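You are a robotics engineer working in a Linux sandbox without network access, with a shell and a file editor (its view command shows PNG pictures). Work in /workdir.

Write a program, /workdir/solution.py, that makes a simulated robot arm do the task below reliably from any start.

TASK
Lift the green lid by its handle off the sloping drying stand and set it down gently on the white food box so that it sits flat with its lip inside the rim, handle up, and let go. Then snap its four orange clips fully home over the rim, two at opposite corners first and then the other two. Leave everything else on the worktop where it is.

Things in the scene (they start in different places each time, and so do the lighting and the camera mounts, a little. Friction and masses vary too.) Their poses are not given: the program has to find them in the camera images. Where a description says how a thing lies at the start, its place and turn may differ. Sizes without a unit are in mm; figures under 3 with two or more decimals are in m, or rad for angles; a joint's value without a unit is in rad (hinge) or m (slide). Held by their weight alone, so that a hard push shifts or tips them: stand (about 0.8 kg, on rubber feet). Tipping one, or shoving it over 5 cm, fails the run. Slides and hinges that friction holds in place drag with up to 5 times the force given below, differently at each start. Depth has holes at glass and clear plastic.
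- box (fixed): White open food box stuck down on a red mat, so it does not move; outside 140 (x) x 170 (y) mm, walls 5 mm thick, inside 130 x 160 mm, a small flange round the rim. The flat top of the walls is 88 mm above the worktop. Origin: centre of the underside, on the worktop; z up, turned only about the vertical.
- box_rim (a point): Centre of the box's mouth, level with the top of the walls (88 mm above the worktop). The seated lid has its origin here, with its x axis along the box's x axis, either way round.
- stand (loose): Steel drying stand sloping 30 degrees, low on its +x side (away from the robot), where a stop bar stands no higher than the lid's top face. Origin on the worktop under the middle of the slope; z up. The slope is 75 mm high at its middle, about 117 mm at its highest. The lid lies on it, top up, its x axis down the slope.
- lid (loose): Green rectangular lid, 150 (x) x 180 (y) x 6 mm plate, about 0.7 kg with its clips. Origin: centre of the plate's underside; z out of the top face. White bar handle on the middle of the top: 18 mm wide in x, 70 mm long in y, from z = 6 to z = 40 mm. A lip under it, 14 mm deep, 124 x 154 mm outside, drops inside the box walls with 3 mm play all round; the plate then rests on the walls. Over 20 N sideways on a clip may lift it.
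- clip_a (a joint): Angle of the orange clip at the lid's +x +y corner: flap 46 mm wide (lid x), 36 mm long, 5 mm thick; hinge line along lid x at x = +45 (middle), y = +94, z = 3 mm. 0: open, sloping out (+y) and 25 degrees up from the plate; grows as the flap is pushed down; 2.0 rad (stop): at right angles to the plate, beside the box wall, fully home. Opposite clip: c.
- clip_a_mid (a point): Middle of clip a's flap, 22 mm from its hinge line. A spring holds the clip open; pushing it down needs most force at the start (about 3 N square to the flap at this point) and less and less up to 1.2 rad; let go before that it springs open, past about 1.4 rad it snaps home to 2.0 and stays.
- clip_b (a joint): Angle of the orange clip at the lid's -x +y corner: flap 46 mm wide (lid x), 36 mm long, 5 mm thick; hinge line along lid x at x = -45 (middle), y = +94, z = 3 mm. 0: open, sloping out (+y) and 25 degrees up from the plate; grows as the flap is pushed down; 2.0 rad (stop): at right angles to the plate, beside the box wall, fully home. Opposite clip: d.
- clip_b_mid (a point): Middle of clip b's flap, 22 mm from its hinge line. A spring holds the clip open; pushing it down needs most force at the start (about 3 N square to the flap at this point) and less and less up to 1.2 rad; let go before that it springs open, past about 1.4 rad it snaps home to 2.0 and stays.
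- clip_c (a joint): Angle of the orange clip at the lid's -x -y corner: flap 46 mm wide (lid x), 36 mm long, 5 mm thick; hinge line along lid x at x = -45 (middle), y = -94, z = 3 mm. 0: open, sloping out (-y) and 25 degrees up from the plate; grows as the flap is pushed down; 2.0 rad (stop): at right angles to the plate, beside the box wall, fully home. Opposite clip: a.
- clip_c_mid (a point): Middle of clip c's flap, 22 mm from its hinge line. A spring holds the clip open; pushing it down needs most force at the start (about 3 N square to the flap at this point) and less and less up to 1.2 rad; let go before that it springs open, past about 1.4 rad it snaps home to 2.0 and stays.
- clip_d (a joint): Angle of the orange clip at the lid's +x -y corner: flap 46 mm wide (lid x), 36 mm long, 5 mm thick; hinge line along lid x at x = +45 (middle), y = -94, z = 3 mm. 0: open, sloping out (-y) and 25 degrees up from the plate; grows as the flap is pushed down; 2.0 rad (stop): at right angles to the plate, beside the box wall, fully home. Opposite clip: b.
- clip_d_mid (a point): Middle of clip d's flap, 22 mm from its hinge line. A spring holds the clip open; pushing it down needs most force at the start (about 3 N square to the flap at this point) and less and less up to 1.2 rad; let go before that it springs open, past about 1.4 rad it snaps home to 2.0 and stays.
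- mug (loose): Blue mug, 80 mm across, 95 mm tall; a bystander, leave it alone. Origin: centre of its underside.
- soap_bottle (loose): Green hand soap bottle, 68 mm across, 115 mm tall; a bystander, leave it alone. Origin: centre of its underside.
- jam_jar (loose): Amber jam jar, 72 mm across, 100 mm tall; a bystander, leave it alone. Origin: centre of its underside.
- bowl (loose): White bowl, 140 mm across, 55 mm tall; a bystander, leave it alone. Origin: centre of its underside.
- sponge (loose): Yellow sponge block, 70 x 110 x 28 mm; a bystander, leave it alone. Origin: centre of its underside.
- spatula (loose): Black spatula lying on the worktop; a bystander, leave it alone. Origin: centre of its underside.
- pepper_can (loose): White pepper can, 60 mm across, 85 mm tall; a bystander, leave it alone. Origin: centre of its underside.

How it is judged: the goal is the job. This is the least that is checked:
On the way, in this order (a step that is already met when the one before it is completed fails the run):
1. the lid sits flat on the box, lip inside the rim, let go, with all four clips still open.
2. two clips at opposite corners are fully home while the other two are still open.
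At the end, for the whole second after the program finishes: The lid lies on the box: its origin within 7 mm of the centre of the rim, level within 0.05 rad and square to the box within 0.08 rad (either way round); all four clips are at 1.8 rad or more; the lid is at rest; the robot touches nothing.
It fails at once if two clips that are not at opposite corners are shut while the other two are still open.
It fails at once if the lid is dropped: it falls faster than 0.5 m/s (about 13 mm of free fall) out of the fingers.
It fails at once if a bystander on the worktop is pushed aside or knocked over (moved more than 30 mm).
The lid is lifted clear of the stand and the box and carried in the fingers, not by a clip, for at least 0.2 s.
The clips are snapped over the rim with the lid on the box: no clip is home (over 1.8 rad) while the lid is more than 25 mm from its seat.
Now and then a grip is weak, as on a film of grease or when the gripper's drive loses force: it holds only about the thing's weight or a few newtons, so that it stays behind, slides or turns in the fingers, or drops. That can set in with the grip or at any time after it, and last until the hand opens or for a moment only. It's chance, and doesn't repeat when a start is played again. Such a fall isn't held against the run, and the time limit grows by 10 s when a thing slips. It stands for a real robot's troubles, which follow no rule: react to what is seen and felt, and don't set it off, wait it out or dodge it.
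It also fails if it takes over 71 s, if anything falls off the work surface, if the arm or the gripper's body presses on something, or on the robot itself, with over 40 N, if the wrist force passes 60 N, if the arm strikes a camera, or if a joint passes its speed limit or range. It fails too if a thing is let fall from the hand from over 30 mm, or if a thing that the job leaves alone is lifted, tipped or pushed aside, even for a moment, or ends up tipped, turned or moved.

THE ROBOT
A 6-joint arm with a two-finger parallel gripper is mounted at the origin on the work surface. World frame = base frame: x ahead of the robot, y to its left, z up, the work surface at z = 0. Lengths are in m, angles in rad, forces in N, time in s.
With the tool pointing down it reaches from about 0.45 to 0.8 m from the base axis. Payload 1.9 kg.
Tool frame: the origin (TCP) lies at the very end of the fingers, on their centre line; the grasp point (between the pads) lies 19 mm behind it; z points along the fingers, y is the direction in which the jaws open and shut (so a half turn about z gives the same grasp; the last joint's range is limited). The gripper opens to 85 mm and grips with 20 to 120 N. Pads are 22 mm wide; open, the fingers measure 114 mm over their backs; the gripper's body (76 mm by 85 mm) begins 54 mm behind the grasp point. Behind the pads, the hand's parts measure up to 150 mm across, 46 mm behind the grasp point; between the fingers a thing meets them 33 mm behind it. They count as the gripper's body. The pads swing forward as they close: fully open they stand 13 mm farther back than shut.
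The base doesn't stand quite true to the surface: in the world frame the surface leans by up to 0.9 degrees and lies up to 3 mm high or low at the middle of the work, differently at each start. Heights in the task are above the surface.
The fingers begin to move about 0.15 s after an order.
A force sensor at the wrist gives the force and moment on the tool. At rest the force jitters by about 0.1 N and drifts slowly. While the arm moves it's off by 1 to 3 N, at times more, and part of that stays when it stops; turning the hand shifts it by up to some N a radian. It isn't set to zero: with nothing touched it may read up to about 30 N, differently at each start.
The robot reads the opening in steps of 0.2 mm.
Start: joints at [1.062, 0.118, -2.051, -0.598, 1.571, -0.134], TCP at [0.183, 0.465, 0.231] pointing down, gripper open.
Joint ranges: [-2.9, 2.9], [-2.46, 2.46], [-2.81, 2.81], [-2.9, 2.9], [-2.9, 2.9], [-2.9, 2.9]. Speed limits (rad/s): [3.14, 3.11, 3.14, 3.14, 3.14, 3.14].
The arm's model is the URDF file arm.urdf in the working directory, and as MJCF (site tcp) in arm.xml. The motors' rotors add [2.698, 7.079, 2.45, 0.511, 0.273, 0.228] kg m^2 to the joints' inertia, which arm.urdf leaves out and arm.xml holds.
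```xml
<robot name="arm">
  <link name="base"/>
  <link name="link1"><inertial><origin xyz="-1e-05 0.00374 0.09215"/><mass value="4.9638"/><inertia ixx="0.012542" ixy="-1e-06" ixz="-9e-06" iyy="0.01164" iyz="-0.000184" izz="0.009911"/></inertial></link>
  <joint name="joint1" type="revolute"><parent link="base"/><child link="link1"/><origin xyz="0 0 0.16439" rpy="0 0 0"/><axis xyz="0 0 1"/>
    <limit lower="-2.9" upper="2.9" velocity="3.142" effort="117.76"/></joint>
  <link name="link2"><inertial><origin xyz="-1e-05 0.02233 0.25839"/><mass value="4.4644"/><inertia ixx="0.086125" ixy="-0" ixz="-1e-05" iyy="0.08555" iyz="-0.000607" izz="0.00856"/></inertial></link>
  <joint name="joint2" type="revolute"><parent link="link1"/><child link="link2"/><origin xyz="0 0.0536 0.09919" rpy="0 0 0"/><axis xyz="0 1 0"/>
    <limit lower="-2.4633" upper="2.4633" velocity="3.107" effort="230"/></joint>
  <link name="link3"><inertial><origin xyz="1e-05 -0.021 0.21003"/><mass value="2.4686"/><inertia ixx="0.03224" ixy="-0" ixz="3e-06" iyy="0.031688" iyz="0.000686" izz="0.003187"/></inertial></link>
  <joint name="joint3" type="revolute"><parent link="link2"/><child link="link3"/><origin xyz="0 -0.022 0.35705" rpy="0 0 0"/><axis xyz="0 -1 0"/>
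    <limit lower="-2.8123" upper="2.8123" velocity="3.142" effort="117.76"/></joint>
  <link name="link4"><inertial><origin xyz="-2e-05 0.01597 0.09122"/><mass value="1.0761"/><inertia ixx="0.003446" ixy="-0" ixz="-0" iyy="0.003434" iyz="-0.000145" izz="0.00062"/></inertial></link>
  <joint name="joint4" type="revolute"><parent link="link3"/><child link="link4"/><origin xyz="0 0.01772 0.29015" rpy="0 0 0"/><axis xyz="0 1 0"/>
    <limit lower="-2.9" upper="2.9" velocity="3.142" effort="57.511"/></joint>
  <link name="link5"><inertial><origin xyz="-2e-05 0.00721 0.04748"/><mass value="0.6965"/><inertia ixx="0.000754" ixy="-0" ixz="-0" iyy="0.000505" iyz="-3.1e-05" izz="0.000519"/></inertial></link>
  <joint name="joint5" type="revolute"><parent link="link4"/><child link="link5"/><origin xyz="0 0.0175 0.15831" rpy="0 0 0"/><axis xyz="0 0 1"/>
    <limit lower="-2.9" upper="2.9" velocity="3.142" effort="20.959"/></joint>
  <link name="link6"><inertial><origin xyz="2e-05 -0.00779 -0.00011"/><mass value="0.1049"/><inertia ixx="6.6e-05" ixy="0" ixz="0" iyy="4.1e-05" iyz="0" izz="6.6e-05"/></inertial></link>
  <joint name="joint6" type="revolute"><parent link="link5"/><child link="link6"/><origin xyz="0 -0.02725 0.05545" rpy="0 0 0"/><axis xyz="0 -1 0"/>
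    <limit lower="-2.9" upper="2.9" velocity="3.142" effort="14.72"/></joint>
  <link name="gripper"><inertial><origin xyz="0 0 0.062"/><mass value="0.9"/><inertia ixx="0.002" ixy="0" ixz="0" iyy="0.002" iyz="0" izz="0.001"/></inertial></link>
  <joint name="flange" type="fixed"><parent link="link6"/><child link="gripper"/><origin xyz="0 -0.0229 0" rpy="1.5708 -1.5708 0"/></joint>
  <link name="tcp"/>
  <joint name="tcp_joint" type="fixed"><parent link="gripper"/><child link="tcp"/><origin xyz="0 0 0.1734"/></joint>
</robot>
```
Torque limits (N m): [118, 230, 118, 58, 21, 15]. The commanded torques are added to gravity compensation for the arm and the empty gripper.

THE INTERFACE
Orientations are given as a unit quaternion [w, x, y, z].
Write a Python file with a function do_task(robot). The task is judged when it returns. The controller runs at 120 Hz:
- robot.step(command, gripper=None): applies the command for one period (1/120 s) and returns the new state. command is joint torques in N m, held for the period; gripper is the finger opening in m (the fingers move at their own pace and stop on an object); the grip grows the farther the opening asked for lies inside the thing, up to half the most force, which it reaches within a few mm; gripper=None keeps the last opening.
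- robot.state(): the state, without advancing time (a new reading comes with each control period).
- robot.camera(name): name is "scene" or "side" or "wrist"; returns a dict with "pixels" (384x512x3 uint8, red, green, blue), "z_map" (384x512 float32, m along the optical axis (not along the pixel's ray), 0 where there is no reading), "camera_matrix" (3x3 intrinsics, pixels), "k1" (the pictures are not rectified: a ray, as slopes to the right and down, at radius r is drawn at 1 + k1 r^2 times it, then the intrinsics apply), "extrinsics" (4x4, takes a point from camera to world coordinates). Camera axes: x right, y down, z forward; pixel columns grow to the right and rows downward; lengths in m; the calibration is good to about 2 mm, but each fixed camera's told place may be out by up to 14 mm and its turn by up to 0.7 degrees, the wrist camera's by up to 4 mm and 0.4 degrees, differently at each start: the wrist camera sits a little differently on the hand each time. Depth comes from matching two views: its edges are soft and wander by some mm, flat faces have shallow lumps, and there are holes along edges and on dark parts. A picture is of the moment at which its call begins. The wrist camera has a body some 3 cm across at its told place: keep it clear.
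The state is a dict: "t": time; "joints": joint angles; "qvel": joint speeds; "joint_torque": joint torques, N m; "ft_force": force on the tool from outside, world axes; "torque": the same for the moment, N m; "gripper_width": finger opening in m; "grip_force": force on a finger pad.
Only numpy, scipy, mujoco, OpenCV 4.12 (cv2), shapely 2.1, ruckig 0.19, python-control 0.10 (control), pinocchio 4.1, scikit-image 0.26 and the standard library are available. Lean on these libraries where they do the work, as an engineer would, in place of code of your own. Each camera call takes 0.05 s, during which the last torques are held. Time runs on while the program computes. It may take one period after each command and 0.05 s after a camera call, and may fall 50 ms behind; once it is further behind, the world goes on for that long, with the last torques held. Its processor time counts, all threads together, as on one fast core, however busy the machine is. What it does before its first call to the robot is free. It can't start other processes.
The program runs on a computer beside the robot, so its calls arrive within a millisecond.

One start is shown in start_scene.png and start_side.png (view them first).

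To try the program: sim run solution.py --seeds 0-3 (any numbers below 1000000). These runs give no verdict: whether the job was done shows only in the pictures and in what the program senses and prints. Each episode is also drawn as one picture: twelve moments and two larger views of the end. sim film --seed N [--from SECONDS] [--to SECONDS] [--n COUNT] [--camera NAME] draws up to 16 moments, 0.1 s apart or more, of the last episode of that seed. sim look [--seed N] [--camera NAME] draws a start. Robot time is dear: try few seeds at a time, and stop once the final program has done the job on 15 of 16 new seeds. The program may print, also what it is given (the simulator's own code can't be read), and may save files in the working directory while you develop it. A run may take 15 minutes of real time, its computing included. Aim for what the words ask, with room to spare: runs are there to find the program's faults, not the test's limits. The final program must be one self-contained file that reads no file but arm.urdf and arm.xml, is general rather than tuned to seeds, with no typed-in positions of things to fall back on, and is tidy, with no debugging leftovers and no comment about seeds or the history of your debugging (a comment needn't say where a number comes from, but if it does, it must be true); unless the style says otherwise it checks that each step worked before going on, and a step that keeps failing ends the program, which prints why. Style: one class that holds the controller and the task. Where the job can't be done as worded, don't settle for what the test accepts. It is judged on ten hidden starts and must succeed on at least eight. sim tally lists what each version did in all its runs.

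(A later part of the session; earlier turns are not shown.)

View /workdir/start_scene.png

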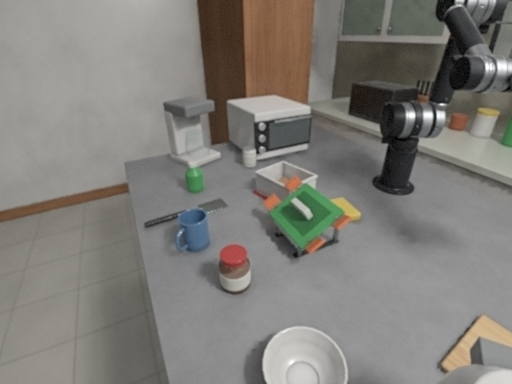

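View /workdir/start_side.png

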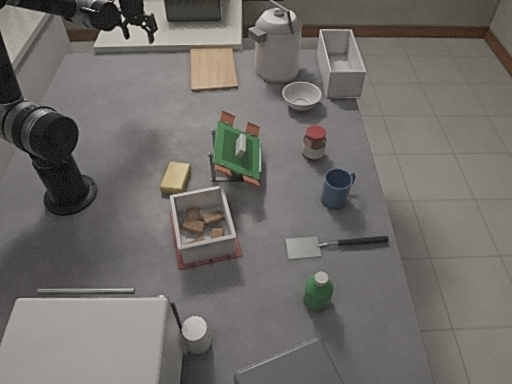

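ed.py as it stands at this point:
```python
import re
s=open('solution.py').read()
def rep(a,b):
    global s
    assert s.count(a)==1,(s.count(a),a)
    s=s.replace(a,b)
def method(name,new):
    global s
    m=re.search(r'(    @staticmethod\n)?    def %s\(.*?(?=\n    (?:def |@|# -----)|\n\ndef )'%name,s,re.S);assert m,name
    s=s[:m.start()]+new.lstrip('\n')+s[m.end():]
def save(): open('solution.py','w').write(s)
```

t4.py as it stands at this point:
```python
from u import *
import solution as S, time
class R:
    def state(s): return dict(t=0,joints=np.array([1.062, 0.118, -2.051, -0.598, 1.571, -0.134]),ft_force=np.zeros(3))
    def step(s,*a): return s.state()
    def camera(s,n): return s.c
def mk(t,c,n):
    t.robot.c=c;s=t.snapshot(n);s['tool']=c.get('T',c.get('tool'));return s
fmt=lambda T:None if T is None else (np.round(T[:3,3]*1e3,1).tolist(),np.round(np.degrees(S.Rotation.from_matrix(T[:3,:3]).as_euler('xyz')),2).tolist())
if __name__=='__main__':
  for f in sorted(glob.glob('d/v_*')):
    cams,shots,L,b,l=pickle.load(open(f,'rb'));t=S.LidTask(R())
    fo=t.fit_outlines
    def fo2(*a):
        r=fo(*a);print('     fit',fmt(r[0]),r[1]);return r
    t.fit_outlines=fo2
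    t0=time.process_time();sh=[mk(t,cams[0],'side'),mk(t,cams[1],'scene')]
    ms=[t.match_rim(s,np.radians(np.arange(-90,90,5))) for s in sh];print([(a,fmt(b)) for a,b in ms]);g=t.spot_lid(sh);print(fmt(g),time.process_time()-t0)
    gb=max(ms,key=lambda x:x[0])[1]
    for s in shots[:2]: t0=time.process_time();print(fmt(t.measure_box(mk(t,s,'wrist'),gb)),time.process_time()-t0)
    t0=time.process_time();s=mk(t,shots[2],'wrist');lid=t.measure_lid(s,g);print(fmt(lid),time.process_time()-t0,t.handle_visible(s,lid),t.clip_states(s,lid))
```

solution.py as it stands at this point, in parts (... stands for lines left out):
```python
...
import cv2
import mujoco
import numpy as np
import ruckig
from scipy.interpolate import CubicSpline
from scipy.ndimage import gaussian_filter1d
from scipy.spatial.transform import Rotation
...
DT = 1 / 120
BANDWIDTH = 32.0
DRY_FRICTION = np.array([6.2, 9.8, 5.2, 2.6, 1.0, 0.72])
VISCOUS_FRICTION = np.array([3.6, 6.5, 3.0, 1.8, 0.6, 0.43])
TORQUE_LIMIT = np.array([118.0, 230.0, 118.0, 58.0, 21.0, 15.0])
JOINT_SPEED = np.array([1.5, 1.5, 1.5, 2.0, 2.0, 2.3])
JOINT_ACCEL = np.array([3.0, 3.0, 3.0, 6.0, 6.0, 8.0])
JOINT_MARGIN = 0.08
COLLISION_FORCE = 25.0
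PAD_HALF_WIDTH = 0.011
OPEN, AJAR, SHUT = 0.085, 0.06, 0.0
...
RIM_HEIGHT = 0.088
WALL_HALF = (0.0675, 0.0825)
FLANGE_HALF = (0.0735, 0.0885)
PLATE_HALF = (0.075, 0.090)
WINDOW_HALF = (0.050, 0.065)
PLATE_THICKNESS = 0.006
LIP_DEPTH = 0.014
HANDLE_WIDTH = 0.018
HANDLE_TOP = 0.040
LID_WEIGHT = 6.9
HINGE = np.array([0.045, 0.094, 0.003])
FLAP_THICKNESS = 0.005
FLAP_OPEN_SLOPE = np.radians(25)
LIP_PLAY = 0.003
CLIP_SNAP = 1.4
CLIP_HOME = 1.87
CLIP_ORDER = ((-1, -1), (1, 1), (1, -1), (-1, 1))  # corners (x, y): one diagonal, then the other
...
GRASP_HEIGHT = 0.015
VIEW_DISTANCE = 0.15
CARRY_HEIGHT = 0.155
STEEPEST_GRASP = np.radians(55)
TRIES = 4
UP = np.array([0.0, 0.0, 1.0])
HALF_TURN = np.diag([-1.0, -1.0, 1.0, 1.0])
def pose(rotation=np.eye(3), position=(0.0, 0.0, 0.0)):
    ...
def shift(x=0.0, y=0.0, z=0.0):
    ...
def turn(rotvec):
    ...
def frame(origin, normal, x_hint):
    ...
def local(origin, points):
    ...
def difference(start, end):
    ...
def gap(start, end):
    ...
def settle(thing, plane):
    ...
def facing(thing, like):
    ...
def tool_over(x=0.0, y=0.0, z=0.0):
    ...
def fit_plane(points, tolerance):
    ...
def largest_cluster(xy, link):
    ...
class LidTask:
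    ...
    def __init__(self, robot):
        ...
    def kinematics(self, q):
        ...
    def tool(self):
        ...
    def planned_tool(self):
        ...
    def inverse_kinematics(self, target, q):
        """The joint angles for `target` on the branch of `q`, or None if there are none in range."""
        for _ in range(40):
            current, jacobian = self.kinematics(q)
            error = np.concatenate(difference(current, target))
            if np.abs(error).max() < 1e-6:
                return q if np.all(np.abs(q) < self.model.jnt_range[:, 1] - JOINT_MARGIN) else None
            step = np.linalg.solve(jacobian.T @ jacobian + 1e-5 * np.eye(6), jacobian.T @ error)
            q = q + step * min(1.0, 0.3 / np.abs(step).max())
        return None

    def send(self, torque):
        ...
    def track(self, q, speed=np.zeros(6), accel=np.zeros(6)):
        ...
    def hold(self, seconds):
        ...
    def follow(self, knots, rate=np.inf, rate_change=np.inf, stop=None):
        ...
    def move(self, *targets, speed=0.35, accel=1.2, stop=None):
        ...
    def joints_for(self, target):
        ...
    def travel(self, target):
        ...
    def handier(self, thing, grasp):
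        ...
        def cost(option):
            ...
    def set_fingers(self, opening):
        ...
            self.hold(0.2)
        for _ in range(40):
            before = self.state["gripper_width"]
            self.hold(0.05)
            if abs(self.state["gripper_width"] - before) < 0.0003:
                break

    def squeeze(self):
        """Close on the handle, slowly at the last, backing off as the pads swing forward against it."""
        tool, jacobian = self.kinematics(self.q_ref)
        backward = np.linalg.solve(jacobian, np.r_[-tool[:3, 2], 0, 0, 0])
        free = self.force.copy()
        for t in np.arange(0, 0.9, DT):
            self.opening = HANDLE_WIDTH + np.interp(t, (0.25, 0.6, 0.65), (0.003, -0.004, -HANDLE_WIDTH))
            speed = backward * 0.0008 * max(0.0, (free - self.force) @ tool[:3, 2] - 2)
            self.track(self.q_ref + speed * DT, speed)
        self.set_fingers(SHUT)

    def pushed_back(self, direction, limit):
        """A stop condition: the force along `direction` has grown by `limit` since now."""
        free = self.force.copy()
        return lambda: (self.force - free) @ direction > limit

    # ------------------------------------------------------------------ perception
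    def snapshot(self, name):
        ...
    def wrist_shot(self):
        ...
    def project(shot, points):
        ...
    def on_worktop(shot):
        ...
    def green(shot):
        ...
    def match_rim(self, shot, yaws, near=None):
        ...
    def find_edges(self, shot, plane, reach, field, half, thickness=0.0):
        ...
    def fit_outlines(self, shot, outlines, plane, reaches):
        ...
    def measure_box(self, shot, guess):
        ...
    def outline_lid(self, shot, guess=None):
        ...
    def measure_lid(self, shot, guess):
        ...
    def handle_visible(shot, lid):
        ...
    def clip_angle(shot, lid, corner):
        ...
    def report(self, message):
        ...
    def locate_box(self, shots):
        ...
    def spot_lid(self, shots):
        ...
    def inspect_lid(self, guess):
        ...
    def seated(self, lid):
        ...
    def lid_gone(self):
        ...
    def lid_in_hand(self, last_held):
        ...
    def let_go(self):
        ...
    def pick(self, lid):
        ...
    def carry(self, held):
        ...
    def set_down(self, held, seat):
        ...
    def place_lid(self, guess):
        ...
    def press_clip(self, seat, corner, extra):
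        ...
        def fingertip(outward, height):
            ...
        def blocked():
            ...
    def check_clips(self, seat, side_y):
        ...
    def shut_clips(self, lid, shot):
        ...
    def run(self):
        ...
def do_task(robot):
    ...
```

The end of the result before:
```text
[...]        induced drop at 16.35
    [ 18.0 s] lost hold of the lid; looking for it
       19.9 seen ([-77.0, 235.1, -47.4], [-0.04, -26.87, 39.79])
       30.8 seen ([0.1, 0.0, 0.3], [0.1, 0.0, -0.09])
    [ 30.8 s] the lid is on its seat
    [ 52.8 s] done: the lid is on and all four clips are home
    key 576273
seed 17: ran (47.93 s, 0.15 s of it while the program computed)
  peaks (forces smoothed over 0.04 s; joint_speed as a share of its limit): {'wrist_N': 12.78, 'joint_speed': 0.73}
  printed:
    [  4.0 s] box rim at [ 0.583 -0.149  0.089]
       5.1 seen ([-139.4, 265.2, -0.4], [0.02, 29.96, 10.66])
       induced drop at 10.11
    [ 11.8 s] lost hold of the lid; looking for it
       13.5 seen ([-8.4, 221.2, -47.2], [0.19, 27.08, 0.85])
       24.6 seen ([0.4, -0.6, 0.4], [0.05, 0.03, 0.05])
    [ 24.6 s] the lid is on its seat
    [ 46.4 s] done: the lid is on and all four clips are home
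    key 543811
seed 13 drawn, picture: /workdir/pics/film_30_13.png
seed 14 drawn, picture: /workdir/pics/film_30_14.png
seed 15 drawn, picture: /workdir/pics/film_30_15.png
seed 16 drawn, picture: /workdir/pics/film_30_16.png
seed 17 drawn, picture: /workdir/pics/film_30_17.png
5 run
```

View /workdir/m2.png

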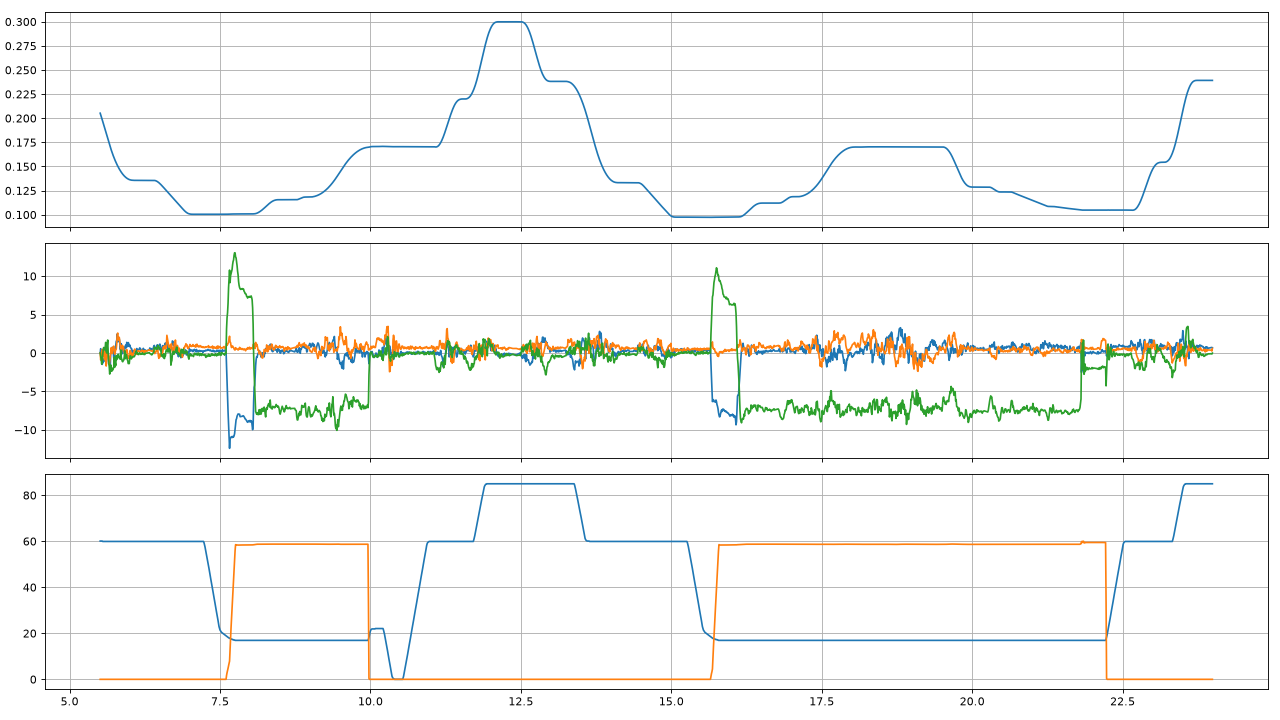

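```bash
cd /workdir; cat > e7.py <<'E'
from ed import *
method('squeeze','''
    def squeeze(self):
        """Close on the handle, slowly at the last, with the hand giving way so as not to shove the lid."""
        mobility = 0.0006 * np.linalg.inv(self.kinematics(self.q_ref)[1])[:, :3]
        free = self.force.copy()
        for t in np.arange(0, 0.9, DT):
            self.opening = HANDLE_WIDTH + np.interp(t, (0.25, 0.6, 0.65), (0.003, -0.004, -HANDLE_WIDTH))
            push = self.force - free
            speed = mobility @ (push - np.clip(push, -1.5, 1.5))
            self.track(self.q_ref + speed * DT, speed)
        self.set_fingers(SHUT)
''')
rep('''        """The joint angles for `target` on the branch of `q`, or None if there are none in range."""''','''        """The joint angles for `target` on the branch of `q`, or None if there are none in range."""''')
save()
E
python e7.py; sed -n 1,60p solution.py; sed -n '/# -* the job/,$p' solution.py; awk 'length>120' solution.py
```

View /workdir/pics/film_30_16.png

```text
"""Take the lid off the drying stand, seat it on the food box and snap its four clips home.

The fixed cameras find the box and the lid roughly; the wrist camera measures them. Poses are
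4x4 matrices in the world frame, lengths are in metres. A step that keeps failing raises
RuntimeError, which ends the program with the reason printed.
"""
import cv2
import mujoco
import numpy as np
import ruckig
from scipy.interpolate import CubicSpline
from scipy.ndimage import gaussian_filter1d
from scipy.spatial.transform import Rotation

# Arm and controller
DT = 1 / 120
BANDWIDTH = 32.0
DRY_FRICTION = np.array([6.2, 9.8, 5.2, 2.6, 1.0, 0.72])
VISCOUS_FRICTION = np.array([3.6, 6.5, 3.0, 1.8, 0.6, 0.43])
TORQUE_LIMIT = np.array([118.0, 230.0, 118.0, 58.0, 21.0, 15.0])
JOINT_SPEED = np.array([1.5, 1.5, 1.5, 2.0, 2.0, 2.3])
JOINT_ACCEL = np.array([3.0, 3.0, 3.0, 6.0, 6.0, 8.0])
JOINT_MARGIN = 0.08
COLLISION_FORCE = 25.0
PAD_HALF_WIDTH = 0.011
OPEN, AJAR, SHUT = 0.085, 0.06, 0.0

# Box and lid (half sizes are x, y)
RIM_HEIGHT = 0.088
WALL_HALF = (0.0675, 0.0825)
FLANGE_HALF = (0.0735, 0.0885)
PLATE_HALF = (0.075, 0.090)
WINDOW_HALF = (0.050, 0.065)
PLATE_THICKNESS = 0.006
LIP_DEPTH = 0.014
HANDLE_WIDTH = 0.018
HANDLE_TOP = 0.040
LID_WEIGHT = 6.9
HINGE = np.array([0.045, 0.094, 0.003])
FLAP_THICKNESS = 0.005
FLAP_OPEN_SLOPE = np.radians(25)
LIP_PLAY = 0.003
CLIP_SNAP = 1.4
CLIP_HOME = 1.87
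CLIP_ORDER = ((-1, -1), (1, 1), (1, -1), (-1, 1))  # corners (x, y): one diagonal, then the other

# Plan
GRASP_HEIGHT = 0.015
VIEW_DISTANCE = 0.15
CARRY_HEIGHT = 0.155
STEEPEST_GRASP = np.radians(55)
TRIES = 4

UP = np.array([0.0, 0.0, 1.0])
HALF_TURN = np.diag([-1.0, -1.0, 1.0, 1.0])


def pose(rotation=np.eye(3), position=(0.0, 0.0, 0.0)):
    matrix = np.eye(4)
    matrix[:3, :3], matrix[:3, 3] = rotation, position
    # ------------------------------------------------------------------ the job

    def report(self, message):
        print(f"[{self.state['t']:5.1f} s] {message}")

    def locate_box(self, shots):
        """Measure the box from two wrist views half a turn apart, which also calibrates the camera's mount."""
        score, guess = max((self.match_rim(shot, np.radians(np.arange(-90, 90, 5))) for shot in shots),
                           key=lambda match: match[0])
        if score < 0.4:
            raise RuntimeError("the fixed cameras do not show the box")
        guess = frame(guess[:3, 3], UP, guess[:3, 0])
        view = tool_over(y=-0.01, z=VIEW_DISTANCE)
        guess = self.handier(guess, view)
        tools, rims = [], []
        for way_round in (guess, guess @ HALF_TURN):
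            for attempt in range(TRIES):
                self.travel(way_round @ shift(y=-0.01 * attempt, z=0.015 * attempt) @ view)
                shot = self.wrist_shot()
                rim = self.measure_box(shot, guess)
                if rim is not None:
                    break
            else:
                raise RuntimeError("the wrist camera cannot make out the rim of the box")
            tools.append(shot["tool"])
            rims.append(rim)
        offset, rotvec = difference(*rims)
        if np.linalg.norm(offset) > 0.02 or np.linalg.norm(rotvec) > 0.04:
            raise RuntimeError("the two views of the box disagree")
        # The mount's error shows with opposite signs in the two views, so the box lies midway.
        self.box = pose(turn(rotvec / 2) @ rims[0][:3, :3], rims[0][:3, 3] + offset / 2)
        self.mount_fix = np.linalg.inv(tools[1]) @ self.box @ np.linalg.inv(rims[1]) @ tools[1]
        self.report(f"box rim at {np.round(self.box[:3, 3], 3)}")

    def spot_lid(self, shots):
        """Rough lid pose from the picture that shows it best."""
        outline, _ = min((self.outline_lid(shot) for shot in shots), key=lambda found: found[1])
        if outline is None:
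            raise RuntimeError("no camera shows the lid")
        return outline

    def inspect_lid(self, guess):
        """Look straight down at the lid. Returns its pose and the picture."""
        for attempt in range(TRIES):
            view = tool_over(y=-0.012, z=VIEW_DISTANCE + 0.015 * attempt)
            x_axis = np.cross(guess[:3, 1], UP)
            spot = self.handier(frame((*guess[:2, 3], max(guess[2, 3], RIM_HEIGHT)), UP, x_axis), view)
            self.travel(spot @ view)
            shot = self.wrist_shot()
            lid = self.measure_lid(shot, guess)
            if lid is None:
                outline, _ = self.outline_lid(shot, guess)
                guess = guess if outline is None else outline
            elif np.linalg.norm(lid[:2, 3] - guess[:2, 3]) < 0.035:
                return facing(lid, spot), shot
            else:
                guess = lid
        raise RuntimeError("the wrist camera cannot make out the lid")

    def seated(self, lid):
        box = facing(self.box, lid)
        x, y, z = local(box, lid[:3, 3])
        twist = box[:3, :3].T @ difference(box, lid)[1]
        return (max(abs(x), abs(y)) < 0.006 and abs(z) < 0.004
                and np.hypot(*twist[:2]) < 0.03 and abs(twist[2]) < 0.06)

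    def lid_gone(self):
        return self.state["gripper_width"] < HANDLE_WIDTH - 0.006

    def lid_in_hand(self, last_held):
        """The lid's pose in the tool frame as the wrist camera sees it, or None if it is not in the fingers."""
        if self.lid_gone():
            return None
        shot = self.wrist_shot()
        expected = shot["tool"] @ last_held
        lid = self.measure_lid(shot, expected)
        if lid is None:
            # Without its edges, the top face alone still tells whether the lid is at the fingers.
            top, _ = self.outline_lid(shot, expected)
            if top is None:
                return None
            lid = settle(expected, top @ shift(z=-PLATE_THICKNESS))
        if self.lid_gone() or local(lid, shot["tool"][:3, 3])[2] > HANDLE_TOP + 0.004:
            return None
        return np.linalg.inv(shot["tool"]) @ lid

    def let_go(self):
        """Open the fingers and draw them back from the handle."""
        self.load = 0.0
        self.set_fingers(AJAR)
        self.move(shift(*(0.025 * (UP - self.planned_tool()[:3, 2]))) @ self.planned_tool())
        self.opening = OPEN

    def pick(self, lid):
        """Grip the handle and lift the lid a little. Returns its pose in the tool frame, or None."""
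        if lid[2, 2] < np.cos(STEEPEST_GRASP):
            raise RuntimeError("the lid stands too steeply to be taken by its handle")
        grip = tool_over(z=GRASP_HEIGHT)
        lid = self.handier(lid, grip)
        standoff = lid @ grip @ shift(z=-0.04)
        if self.joints_for(standoff) is None:
            standoff = shift(z=0.035) @ lid @ grip
        self.opening = AJAR
        self.travel(standoff)
        closer = self.measure_lid(self.wrist_shot(), lid)
        if closer is not None and gap(lid, closer)[0] < 0.012:
            lid = closer
        grasp = lid @ grip
        self.set_fingers(AJAR)
        if self.move(grasp, speed=0.08, stop=self.pushed_back(lid[:3, 2], 8.0)):
            self.report("the fingers met something on the way to the handle")
            return None
        self.squeeze()
        if abs(self.state["gripper_width"] - HANDLE_WIDTH) > 0.005 or self.state["grip_force"] < 15:
            self.report("no firm grip on the handle")
            return None
        expected = np.linalg.inv(grasp) @ lid
        self.load = LID_WEIGHT
        self.move(shift(z=0.015) @ grasp, speed=0.06, accel=0.4, stop=self.lid_gone)
        held = self.lid_in_hand(expected)
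        if held is not None:
            distance, angle = gap(expected, held)
            if distance < 0.0035 and angle < 0.05:
                return held
            self.hold(0.1)
            self.move(grasp, speed=0.02, stop=self.pushed_back(UP, 9.0))
        self.report("the lid did not come up with the fingers")
        return None

    def carry(self, held):
        """Raise and level the lid and bring it over the box. Returns the seat, the right way round, or None."""
        to_tool = np.linalg.inv(held)
        lid = self.planned_tool() @ held
        raised = shift(z=max(0.0, CARRY_HEIGHT - 0.05 - lid[2, 3])) @ lid
        level = frame((*lid[:2, 3], CARRY_HEIGHT), UP, lid[:3, 0])
        for target in (raised, level):
            if self.move(target @ to_tool, speed=0.2, accel=0.8, stop=self.lid_gone):
                return None
        seat = self.handier(self.box, to_tool)
        above = shift(z=CARRY_HEIGHT - seat[2, 3]) @ seat
        if self.move(above @ to_tool, speed=0.3, accel=0.8, stop=self.lid_gone):
            return None
        return seat

    def set_down(self, held, seat):
        """Lower the lip into the rim by sight and by touch. Returns True with the lid resting on its seat."""
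        hover = seat @ shift(z=LIP_DEPTH + 0.01)
        held = self.lid_in_hand(held)
        if held is None:
            return False
        for _ in range(TRIES):
            self.move(hover @ np.linalg.inv(held), speed=0.15, accel=0.8, stop=self.lid_gone)
            held = self.lid_in_hand(held)
            if held is None:
                return False
            to_tool = np.linalg.inv(held)
            self.move(seat @ shift(z=LIP_DEPTH + 0.005) @ to_tool, speed=0.05, stop=self.lid_gone)
            self.hold(0.1)
            touched = self.pushed_back(seat[:3, 2], LID_WEIGHT)
            if not self.move(seat @ shift(z=0.004) @ to_tool, speed=0.025, stop=touched):
                self.move(seat @ shift(z=-0.005) @ to_tool, speed=0.008, stop=touched)
            held = self.lid_in_hand(held)
            if held is None:
                return False
            if self.seated(self.tool() @ held):
                return True
            self.report("the lip did not go in; lifting to try again")
        raise RuntimeError("the lid's lip does not go into the rim")

    def place_lid(self, guess):
        """Bring the lid onto its seat, taking it up again wherever it slips to. Returns its pose and a picture."""
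        lid, shot = self.inspect_lid(guess)
        for _ in range(TRIES):
            if not self.handle_visible(shot, lid):
                raise RuntimeError("the lid does not lie handle up")
            held = self.pick(lid)
            guess = lid
            if held is not None:
                seat = self.carry(held)
                guess = seat if seat is not None and self.set_down(held, seat) else None
            self.let_go()
            if guess is None:
                self.report("lost hold of the lid; looking for it")
                self.travel(frame((*self.tool()[:2, 3], 0.3), -UP, self.tool()[:3, 0]))
                guess = self.spot_lid([self.wrist_shot(), self.snapshot("side"), self.snapshot("scene")])
            lid, shot = self.inspect_lid(guess)
            if self.seated(lid):
                self.report("the lid is on its seat")
                return lid, shot
        raise RuntimeError("the lid could not be put on the box")

    def press_clip(self, seat, corner, extra):
        """Sweep the shut fingers down and inward until the clip is at its stop, then draw them clear."""
        side_x, side_y = corner

        def fingertip(outward, height):
            """The tool pose with the fingers' inner edge this far from the hinge line, camera over the lid."""
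            x, y, z = HINGE + (0, outward + PAD_HALF_WIDTH, height)
            return seat @ (HALF_TURN if side_y > 0 else np.eye(4)) @ tool_over(-side_x * side_y * x, -y, z)

        self.opening = SHUT
        self.travel(fingertip(0.015, 0.032))
        self.set_fingers(SHUT)
        free = self.force.copy()
        inward = -side_y * seat[:3, 1]

        def blocked():
            return (free - self.force) @ inward > 9 or np.linalg.norm(self.force - free) > 15

        if not self.move(fingertip(0.015, -0.009), fingertip(0.012, -0.019), fingertip(0.005, -0.024),
                         speed=0.06, stop=blocked):
            # The lid slides through its play before the flap meets its stop.
            self.move(fingertip(FLAP_THICKNESS / 2 - LIP_PLAY - extra, -0.024), speed=0.012, stop=blocked)
        self.move(shift(*(-0.004 * inward)) @ self.planned_tool())
        self.move(fingertip(0.015, 0.08))

    def check_clips(self, seat, side_y):
        """Look at one end of the lid from outside. Returns the angles of the two clips there."""
        end = seat if side_y > 0 else seat @ HALF_TURN
        for attempt in range(TRIES):
            self.travel(end @ tool_over(y=0.105 - 0.005 * attempt, z=0.12 + 0.01 * attempt))
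            shot = self.wrist_shot()
            lid = self.measure_lid(shot, seat)
            if lid is None:
                continue
            if not self.seated(lid):
                raise RuntimeError("the lid left its seat while a clip was pressed")
            return {(side_x, side_y): self.clip_angle(shot, lid, (side_x, side_y)) for side_x in (1, -1)}
        raise RuntimeError("the wrist camera cannot make out the lid's clips")

    def shut_clips(self, lid, shot):
        """Shut the clips in diagonal pairs, measuring each with the camera before the next."""
        if any((self.clip_angle(shot, lid, corner) or 0.0) > CLIP_SNAP for corner in CLIP_ORDER):
            raise RuntimeError("the clips are not all open on the seated lid")
        seat = facing(self.box, lid) @ shift(z=local(self.box, lid[:3, 3])[2])
        home = []
        for corner in CLIP_ORDER:
            for attempt in range(TRIES):
                self.press_clip(seat, corner, 0.001 * attempt)
                angles = self.check_clips(seat, corner[1])
                shut = [each for each, angle in angles.items() if angle is not None and angle >= CLIP_HOME]
                if any(each in angles and each not in shut for each in home):
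                    raise RuntimeError("a clip that was home came open again")
                if corner in shut:
                    break
                self.report(f"the clip at {corner} is not home yet ({angles[corner]} rad)")
            else:
                raise RuntimeError(f"the clip at {corner} does not go home")
            home.append(corner)
            self.report(f"the clip at {corner} is home ({angles[corner]} rad)")

    def run(self):
        shots = [self.snapshot("side"), self.snapshot("scene")]
        guess = self.spot_lid(shots)
        self.locate_box(shots)
        self.shut_clips(*self.place_lid(guess))


def do_task(robot):
    task = LidTask(robot)
    try:
        task.run()
        task.report("done: the lid is on and all four clips are home")
    except RuntimeError as reason:
        task.report(f"giving up: {reason}")
    task.hold(0.2)
    task.send(np.zeros(6))
```

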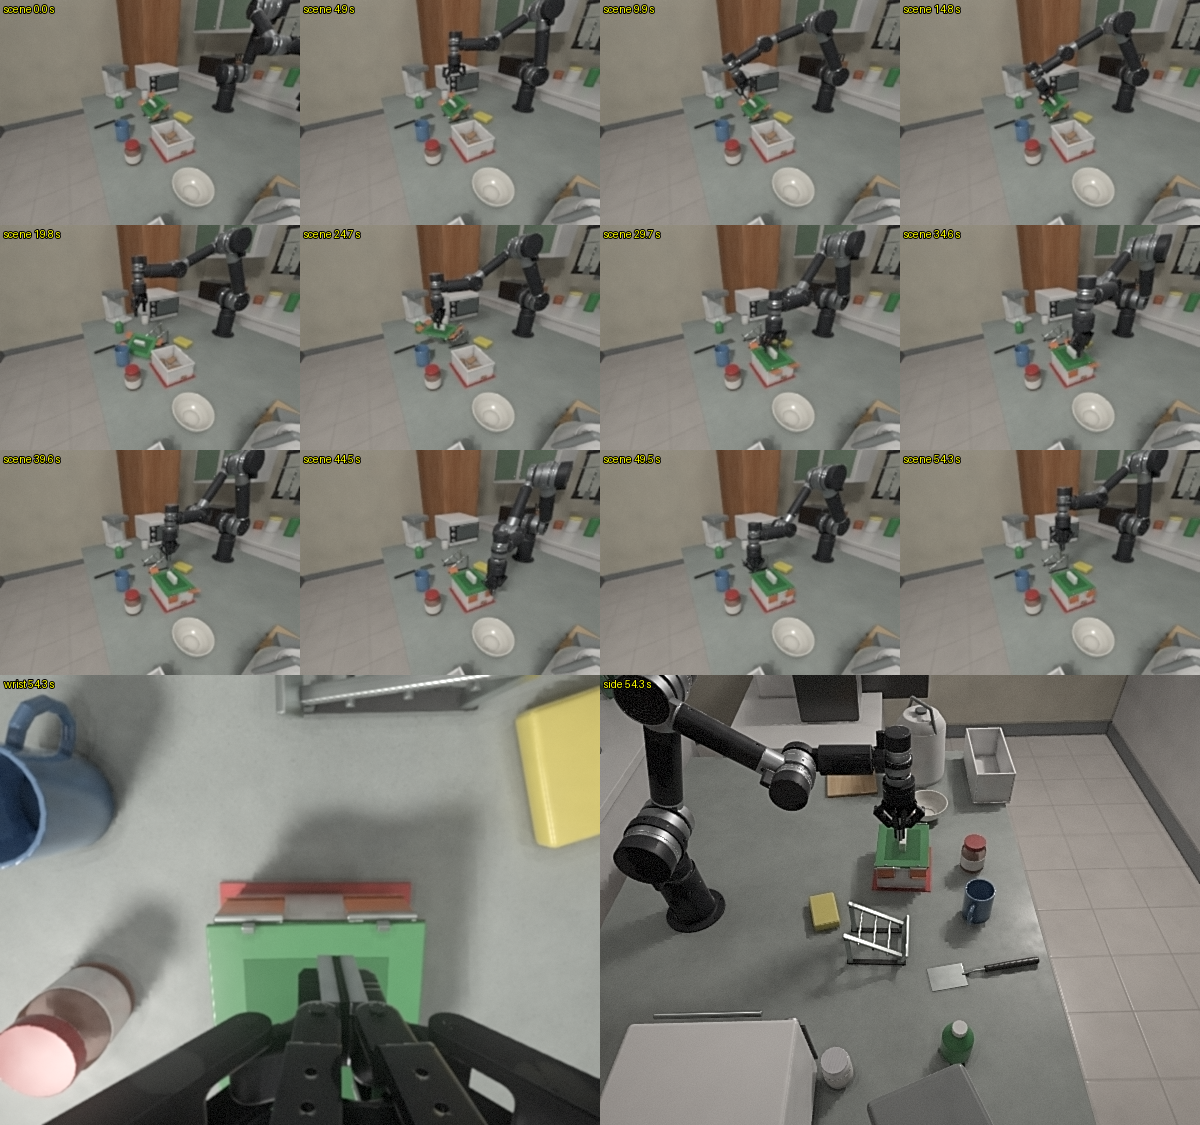

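```bash
cd /workdir; cat > t9.py <<'E'
from t4 import *
for f in sorted(glob.glob('d/r_*')):
    Rr=pickle.load(open(f,'rb'));t=S.LidTask(R());o=[]
    for c in Rr['shots'][:2]+[Rr['shots'][4]]:
        s=mk(t,c,c['name']);w=t.on_worktop(s);tb=w&(s['points'][...,2]<.012);h=s['hsv'][tb];g=h[(h[:,0]>=48)&(h[:,0]<=88)]
        o.append('%s H%3d S%2d/%2d g%.4f mis %.3f'%(c['name'],np.median(h[:,0]),np.median(h[:,1]),np.percentile(g[:,1],97) if len(g) else 0,t.green(s)[tb].mean(),t.outline_lid(s)[1]))
        if c['name']!='wrist': o[-1]+=' box %.2f'%t.match_rim(s,np.radians(np.arange(-90,90,5)))[0]
    print(f[4:10],' | '.join(o))
E
python t9.py
```

```text
522074 side H 20 S 2/76 g0.0021 mis 0.002 box 0.84 | scene H 90 S 2/75 g0.0018 mis 0.080 box 1.00 | wrist H165 S 4/101 g0.0048 mis 0.008
527303 side H 40 S 7/17 g0.0001 mis 0.014 box 0.82 | scene H 70 S 7/11 g0.0019 mis 0.001 box 1.00 | wrist H 45 S 5/ 9 g0.0002 mis 0.007
529637 side H 10 S 3/50 g0.0005 mis 0.012 box 0.98 | scene H150 S 5/99 g0.0016 mis 0.013 box 0.99 | wrist H165 S 4/58 g0.0005 mis 0.010
535531 side H  0 S 7/94 g0.0010 mis 0.005 box 0.96 | scene H150 S 2/90 g0.0015 mis 0.005 box 1.00 | wrist H 10 S10/97 g0.0043 mis 0.004
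540270 side H 15 S19/92 g0.0013 mis 0.017 box 0.96 | scene H 17 S14/93 g0.0048 mis 0.003 box 0.97 | wrist H 15 S18/64 g0.0015 mis 0.006
543811 side H 12 S 6/78 g0.0011 mis 0.007 box 0.94 | scene H 50 S 5/ 8 g0.0027 mis 0.005 box 0.94 | wrist H 10 S 4/47 g0.0003 mis 0.011
548449 side H 30 S12/99 g0.0031 mis 0.007 box 0.98 | scene H 45 S 7/12 g0.0042 mis 0.002 box 0.94 | wrist H 30 S10/48 g0.0006 mis 0.008
551950 side H 30 S 6/42 g0.0007 mis 0.008 box 0.85 | scene H 90 S 9/14 g0.0019 mis 0.008 box 0.99 | wrist H 30 S 5/44 g0.0011 mis 0.007
552534 side H 13 S16/73 g0.0008 mis 0.002 box 0.97 | scene H 15 S 6/111 g0.0049 mis 0.002 box 0.96 | wrist H 12 S 9/58 g0.0008 mis 0.004
560614 side H 25 S12/29 g0.0000 mis 0.013 box 0.97 | scene H 30 S 7/78 g0.0018 mis 0.011 box 0.96 | wrist H 30 S 9/38 g0.0007 mis 0.008
564073 side H 19 S12/50 g0.0007 mis 0.007 box 0.99 | scene H 30 S 6/64 g0.0013 mis 0.005 box 0.95 | wrist H 18 S12/46 g0.0002 mis 0.009
568615 side H  0 S10/77 g0.0019 mis 0.002 box 0.86 | scene H170 S 8/112 g0.0025 mis 0.002 box 1.00 | wrist H  0 S12/45 g0.0005 mis 0.004
574412 side H 15 S 5/40 g0.0003 mis 0.009 box 0.97 | scene H 90 S 8/16 g0.0013 mis 0.004 box 0.94 | wrist H 90 S 2/ 5 g0.0002 mis 0.008
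576273 side H 36 S12/40 g0.0005 mis 0.006 box 0.77 | scene H 50 S12/14 g0.0032 mis 0.005 box 1.00 | wrist H 48 S10/16 g0.0002 mis 0.007
578256 side H 15 S17/158 g0.0015 mis 0.003 box 0.82 | scene H 10 S 7/112 g0.0025 mis 0.005 box 1.00 | wrist H 17 S15/57 g0.0021 mis 0.005
580556 side H 20 S 5/37 g0.0002 mis 0.007 box 0.98 | scene H 90 S 4/ 8 g0.0003 mis 0.002 box 0.86 | wrist H 30 S 2/14 g0.0004 mis 0.005
583377 side H 15 S 5/27 g0.0000 mis 0.010 box 0.93 | scene H110 S 5/27 g0.0000 mis 0.002 box 0.92 | wrist H 15 S 9/48 g0.0002 mis 0.006
```

```bash
cd /workdir; md5sum solution.py; sim run solution.py --seeds 100-107 | tee f1.txt | grep -v "box rim"
```

```text
3cca668cc437fae58223650f5084810a  solution.py
seed 100: ran (40.61 s, 0.16 s of it while the program computed)
  peaks (forces smoothed over 0.04 s; joint_speed as a share of its limit): {'wrist_N': 24.31, 'joint_speed': 0.73}
  printed:
    [ 16.9 s] the lid is on its seat
    [ 22.3 s] the clip at (-1, -1) is home (1.99 rad)
    [ 26.4 s] the clip at (1, 1) is not home yet (-0.02 rad)
    [ 31.6 s] the clip at (1, 1) is not home yet (-0.02 rad)
    [ 36.7 s] the clip at (1, 1) is not home yet (-0.02 rad)
    [ 39.1 s] giving up: the hand ran into something
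seed 101: ran (39.95 s, 0.17 s of it while the program computed)
  peaks (forces smoothed over 0.04 s; joint_speed as a share of its limit): {'wrist_N': 9.42, 'joint_speed': 0.73}
  printed:
    [ 16.0 s] the lid is on its seat
    [ 21.4 s] the clip at (-1, -1) is home (2.03 rad)
    [ 27.2 s] the clip at (1, 1) is home (2.01 rad)
    [ 32.8 s] the clip at (1, -1) is home (2.02 rad)
    [ 38.4 s] the clip at (-1, 1) is home (2.03 rad)
    [ 38.4 s] done: the lid is on and all four clips are home
seed 102: ran (41.11 s, 0.16 s of it while the program computed)
  peaks (forces smoothed over 0.04 s; joint_speed as a share of its limit): {'wrist_N': 9.95, 'joint_speed': 0.73}
  printed:
    [ 17.4 s] the lid is on its seat
    [ 22.9 s] the clip at (-1, -1) is home (1.97 rad)
    [ 28.4 s] the clip at (1, 1) is home (2.01 rad)
    [ 33.9 s] the clip at (1, -1) is home (1.99 rad)
    [ 39.5 s] the clip at (-1, 1) is home (2.01 rad)
    [ 39.5 s] done: the lid is on and all four clips are home
seed 103: ran (39.68 s, 0.15 s of it while the program computed)
  peaks (forces smoothed over 0.04 s; joint_speed as a share of its limit): {'wrist_N': 9.76, 'joint_speed': 0.73}
  printed:
    [ 16.2 s] the lid is on its seat
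    [ 21.6 s] the clip at (-1, -1) is home (1.99 rad)
    [ 27.0 s] the clip at (1, 1) is home (2.0 rad)
    [ 32.5 s] the clip at (1, -1) is home (2.0 rad)
    [ 38.1 s] the clip at (-1, 1) is home (2.03 rad)
    [ 38.1 s] done: the lid is on and all four clips are home
seed 104: ran (39.68 s, 0.16 s of it while the program computed)
  peaks (forces smoothed over 0.04 s; joint_speed as a share of its limit): {'wrist_N': 8.44, 'joint_speed': 0.73}
  printed:
    [ 16.2 s] the lid is on its seat
    [ 21.6 s] the clip at (-1, -1) is home (2.0 rad)
    [ 27.1 s] the clip at (1, 1) is home (2.04 rad)
    [ 32.5 s] the clip at (1, -1) is home (1.98 rad)
    [ 38.1 s] the clip at (-1, 1) is home (2.0 rad)
    [ 38.1 s] done: the lid is on and all four clips are home
seed 105: ran (40.38 s, 0.12 s of it while the program computed)
  peaks (forces smoothed over 0.04 s; joint_speed as a share of its limit): {'wrist_N': 11.35, 'joint_speed': 0.73}
  printed:
    [ 16.2 s] the lid is on its seat
    [ 21.7 s] the clip at (-1, -1) is home (1.97 rad)
    [ 27.4 s] the clip at (1, 1) is home (2.03 rad)
    [ 32.9 s] the clip at (1, -1) is home (1.98 rad)
    [ 38.8 s] the clip at (-1, 1) is home (2.01 rad)
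    [ 38.8 s] done: the lid is on and all four clips are home
seed 106: ran (39.42 s, 0.17 s of it while the program computed)
  peaks (forces smoothed over 0.04 s; joint_speed as a share of its limit): {'wrist_N': 8.6, 'joint_speed': 0.73}
  printed:
    [ 15.9 s] the lid is on its seat
    [ 21.3 s] the clip at (-1, -1) is home (1.98 rad)
    [ 26.8 s] the clip at (1, 1) is home (2.02 rad)
    [ 32.2 s] the clip at (1, -1) is home (2.01 rad)
    [ 37.9 s] the clip at (-1, 1) is home (2.01 rad)
    [ 37.9 s] done: the lid is on and all four clips are home
seed 107: ran (39.74 s, 0.14 s of it while the program computed)
  peaks (forces smoothed over 0.04 s; joint_speed as a share of its limit): {'wrist_N': 8.26, 'joint_speed': 0.73}
  printed:
    [ 16.2 s] the lid is on its seat
    [ 21.6 s] the clip at (-1, -1) is home (1.95 rad)
    [ 27.1 s] the clip at (1, 1) is home (1.99 rad)
    [ 32.5 s] the clip at (1, -1) is home (1.97 rad)
    [ 38.2 s] the clip at (-1, 1) is home (2.01 rad)
    [ 38.2 s] done: the lid is on and all four clips are home
seed 100 drawn, picture: /workdir/pics/film_38_100.png
seed 101 drawn, picture: /workdir/pics/film_38_101.png
seed 102 drawn, picture: /workdir/pics/film_38_102.png
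seed 103 drawn, picture: /workdir/pics/film_38_103.png
seed 104 drawn, picture: /workdir/pics/film_38_104.png
seed 105 drawn, picture: /workdir/pics/film_38_105.png
seed 106 drawn, picture: /workdir/pics/film_38_106.png
seed 107 drawn, picture: /workdir/pics/film_38_107.png
8 run
```

View /workdir/pics/film_38_100.png

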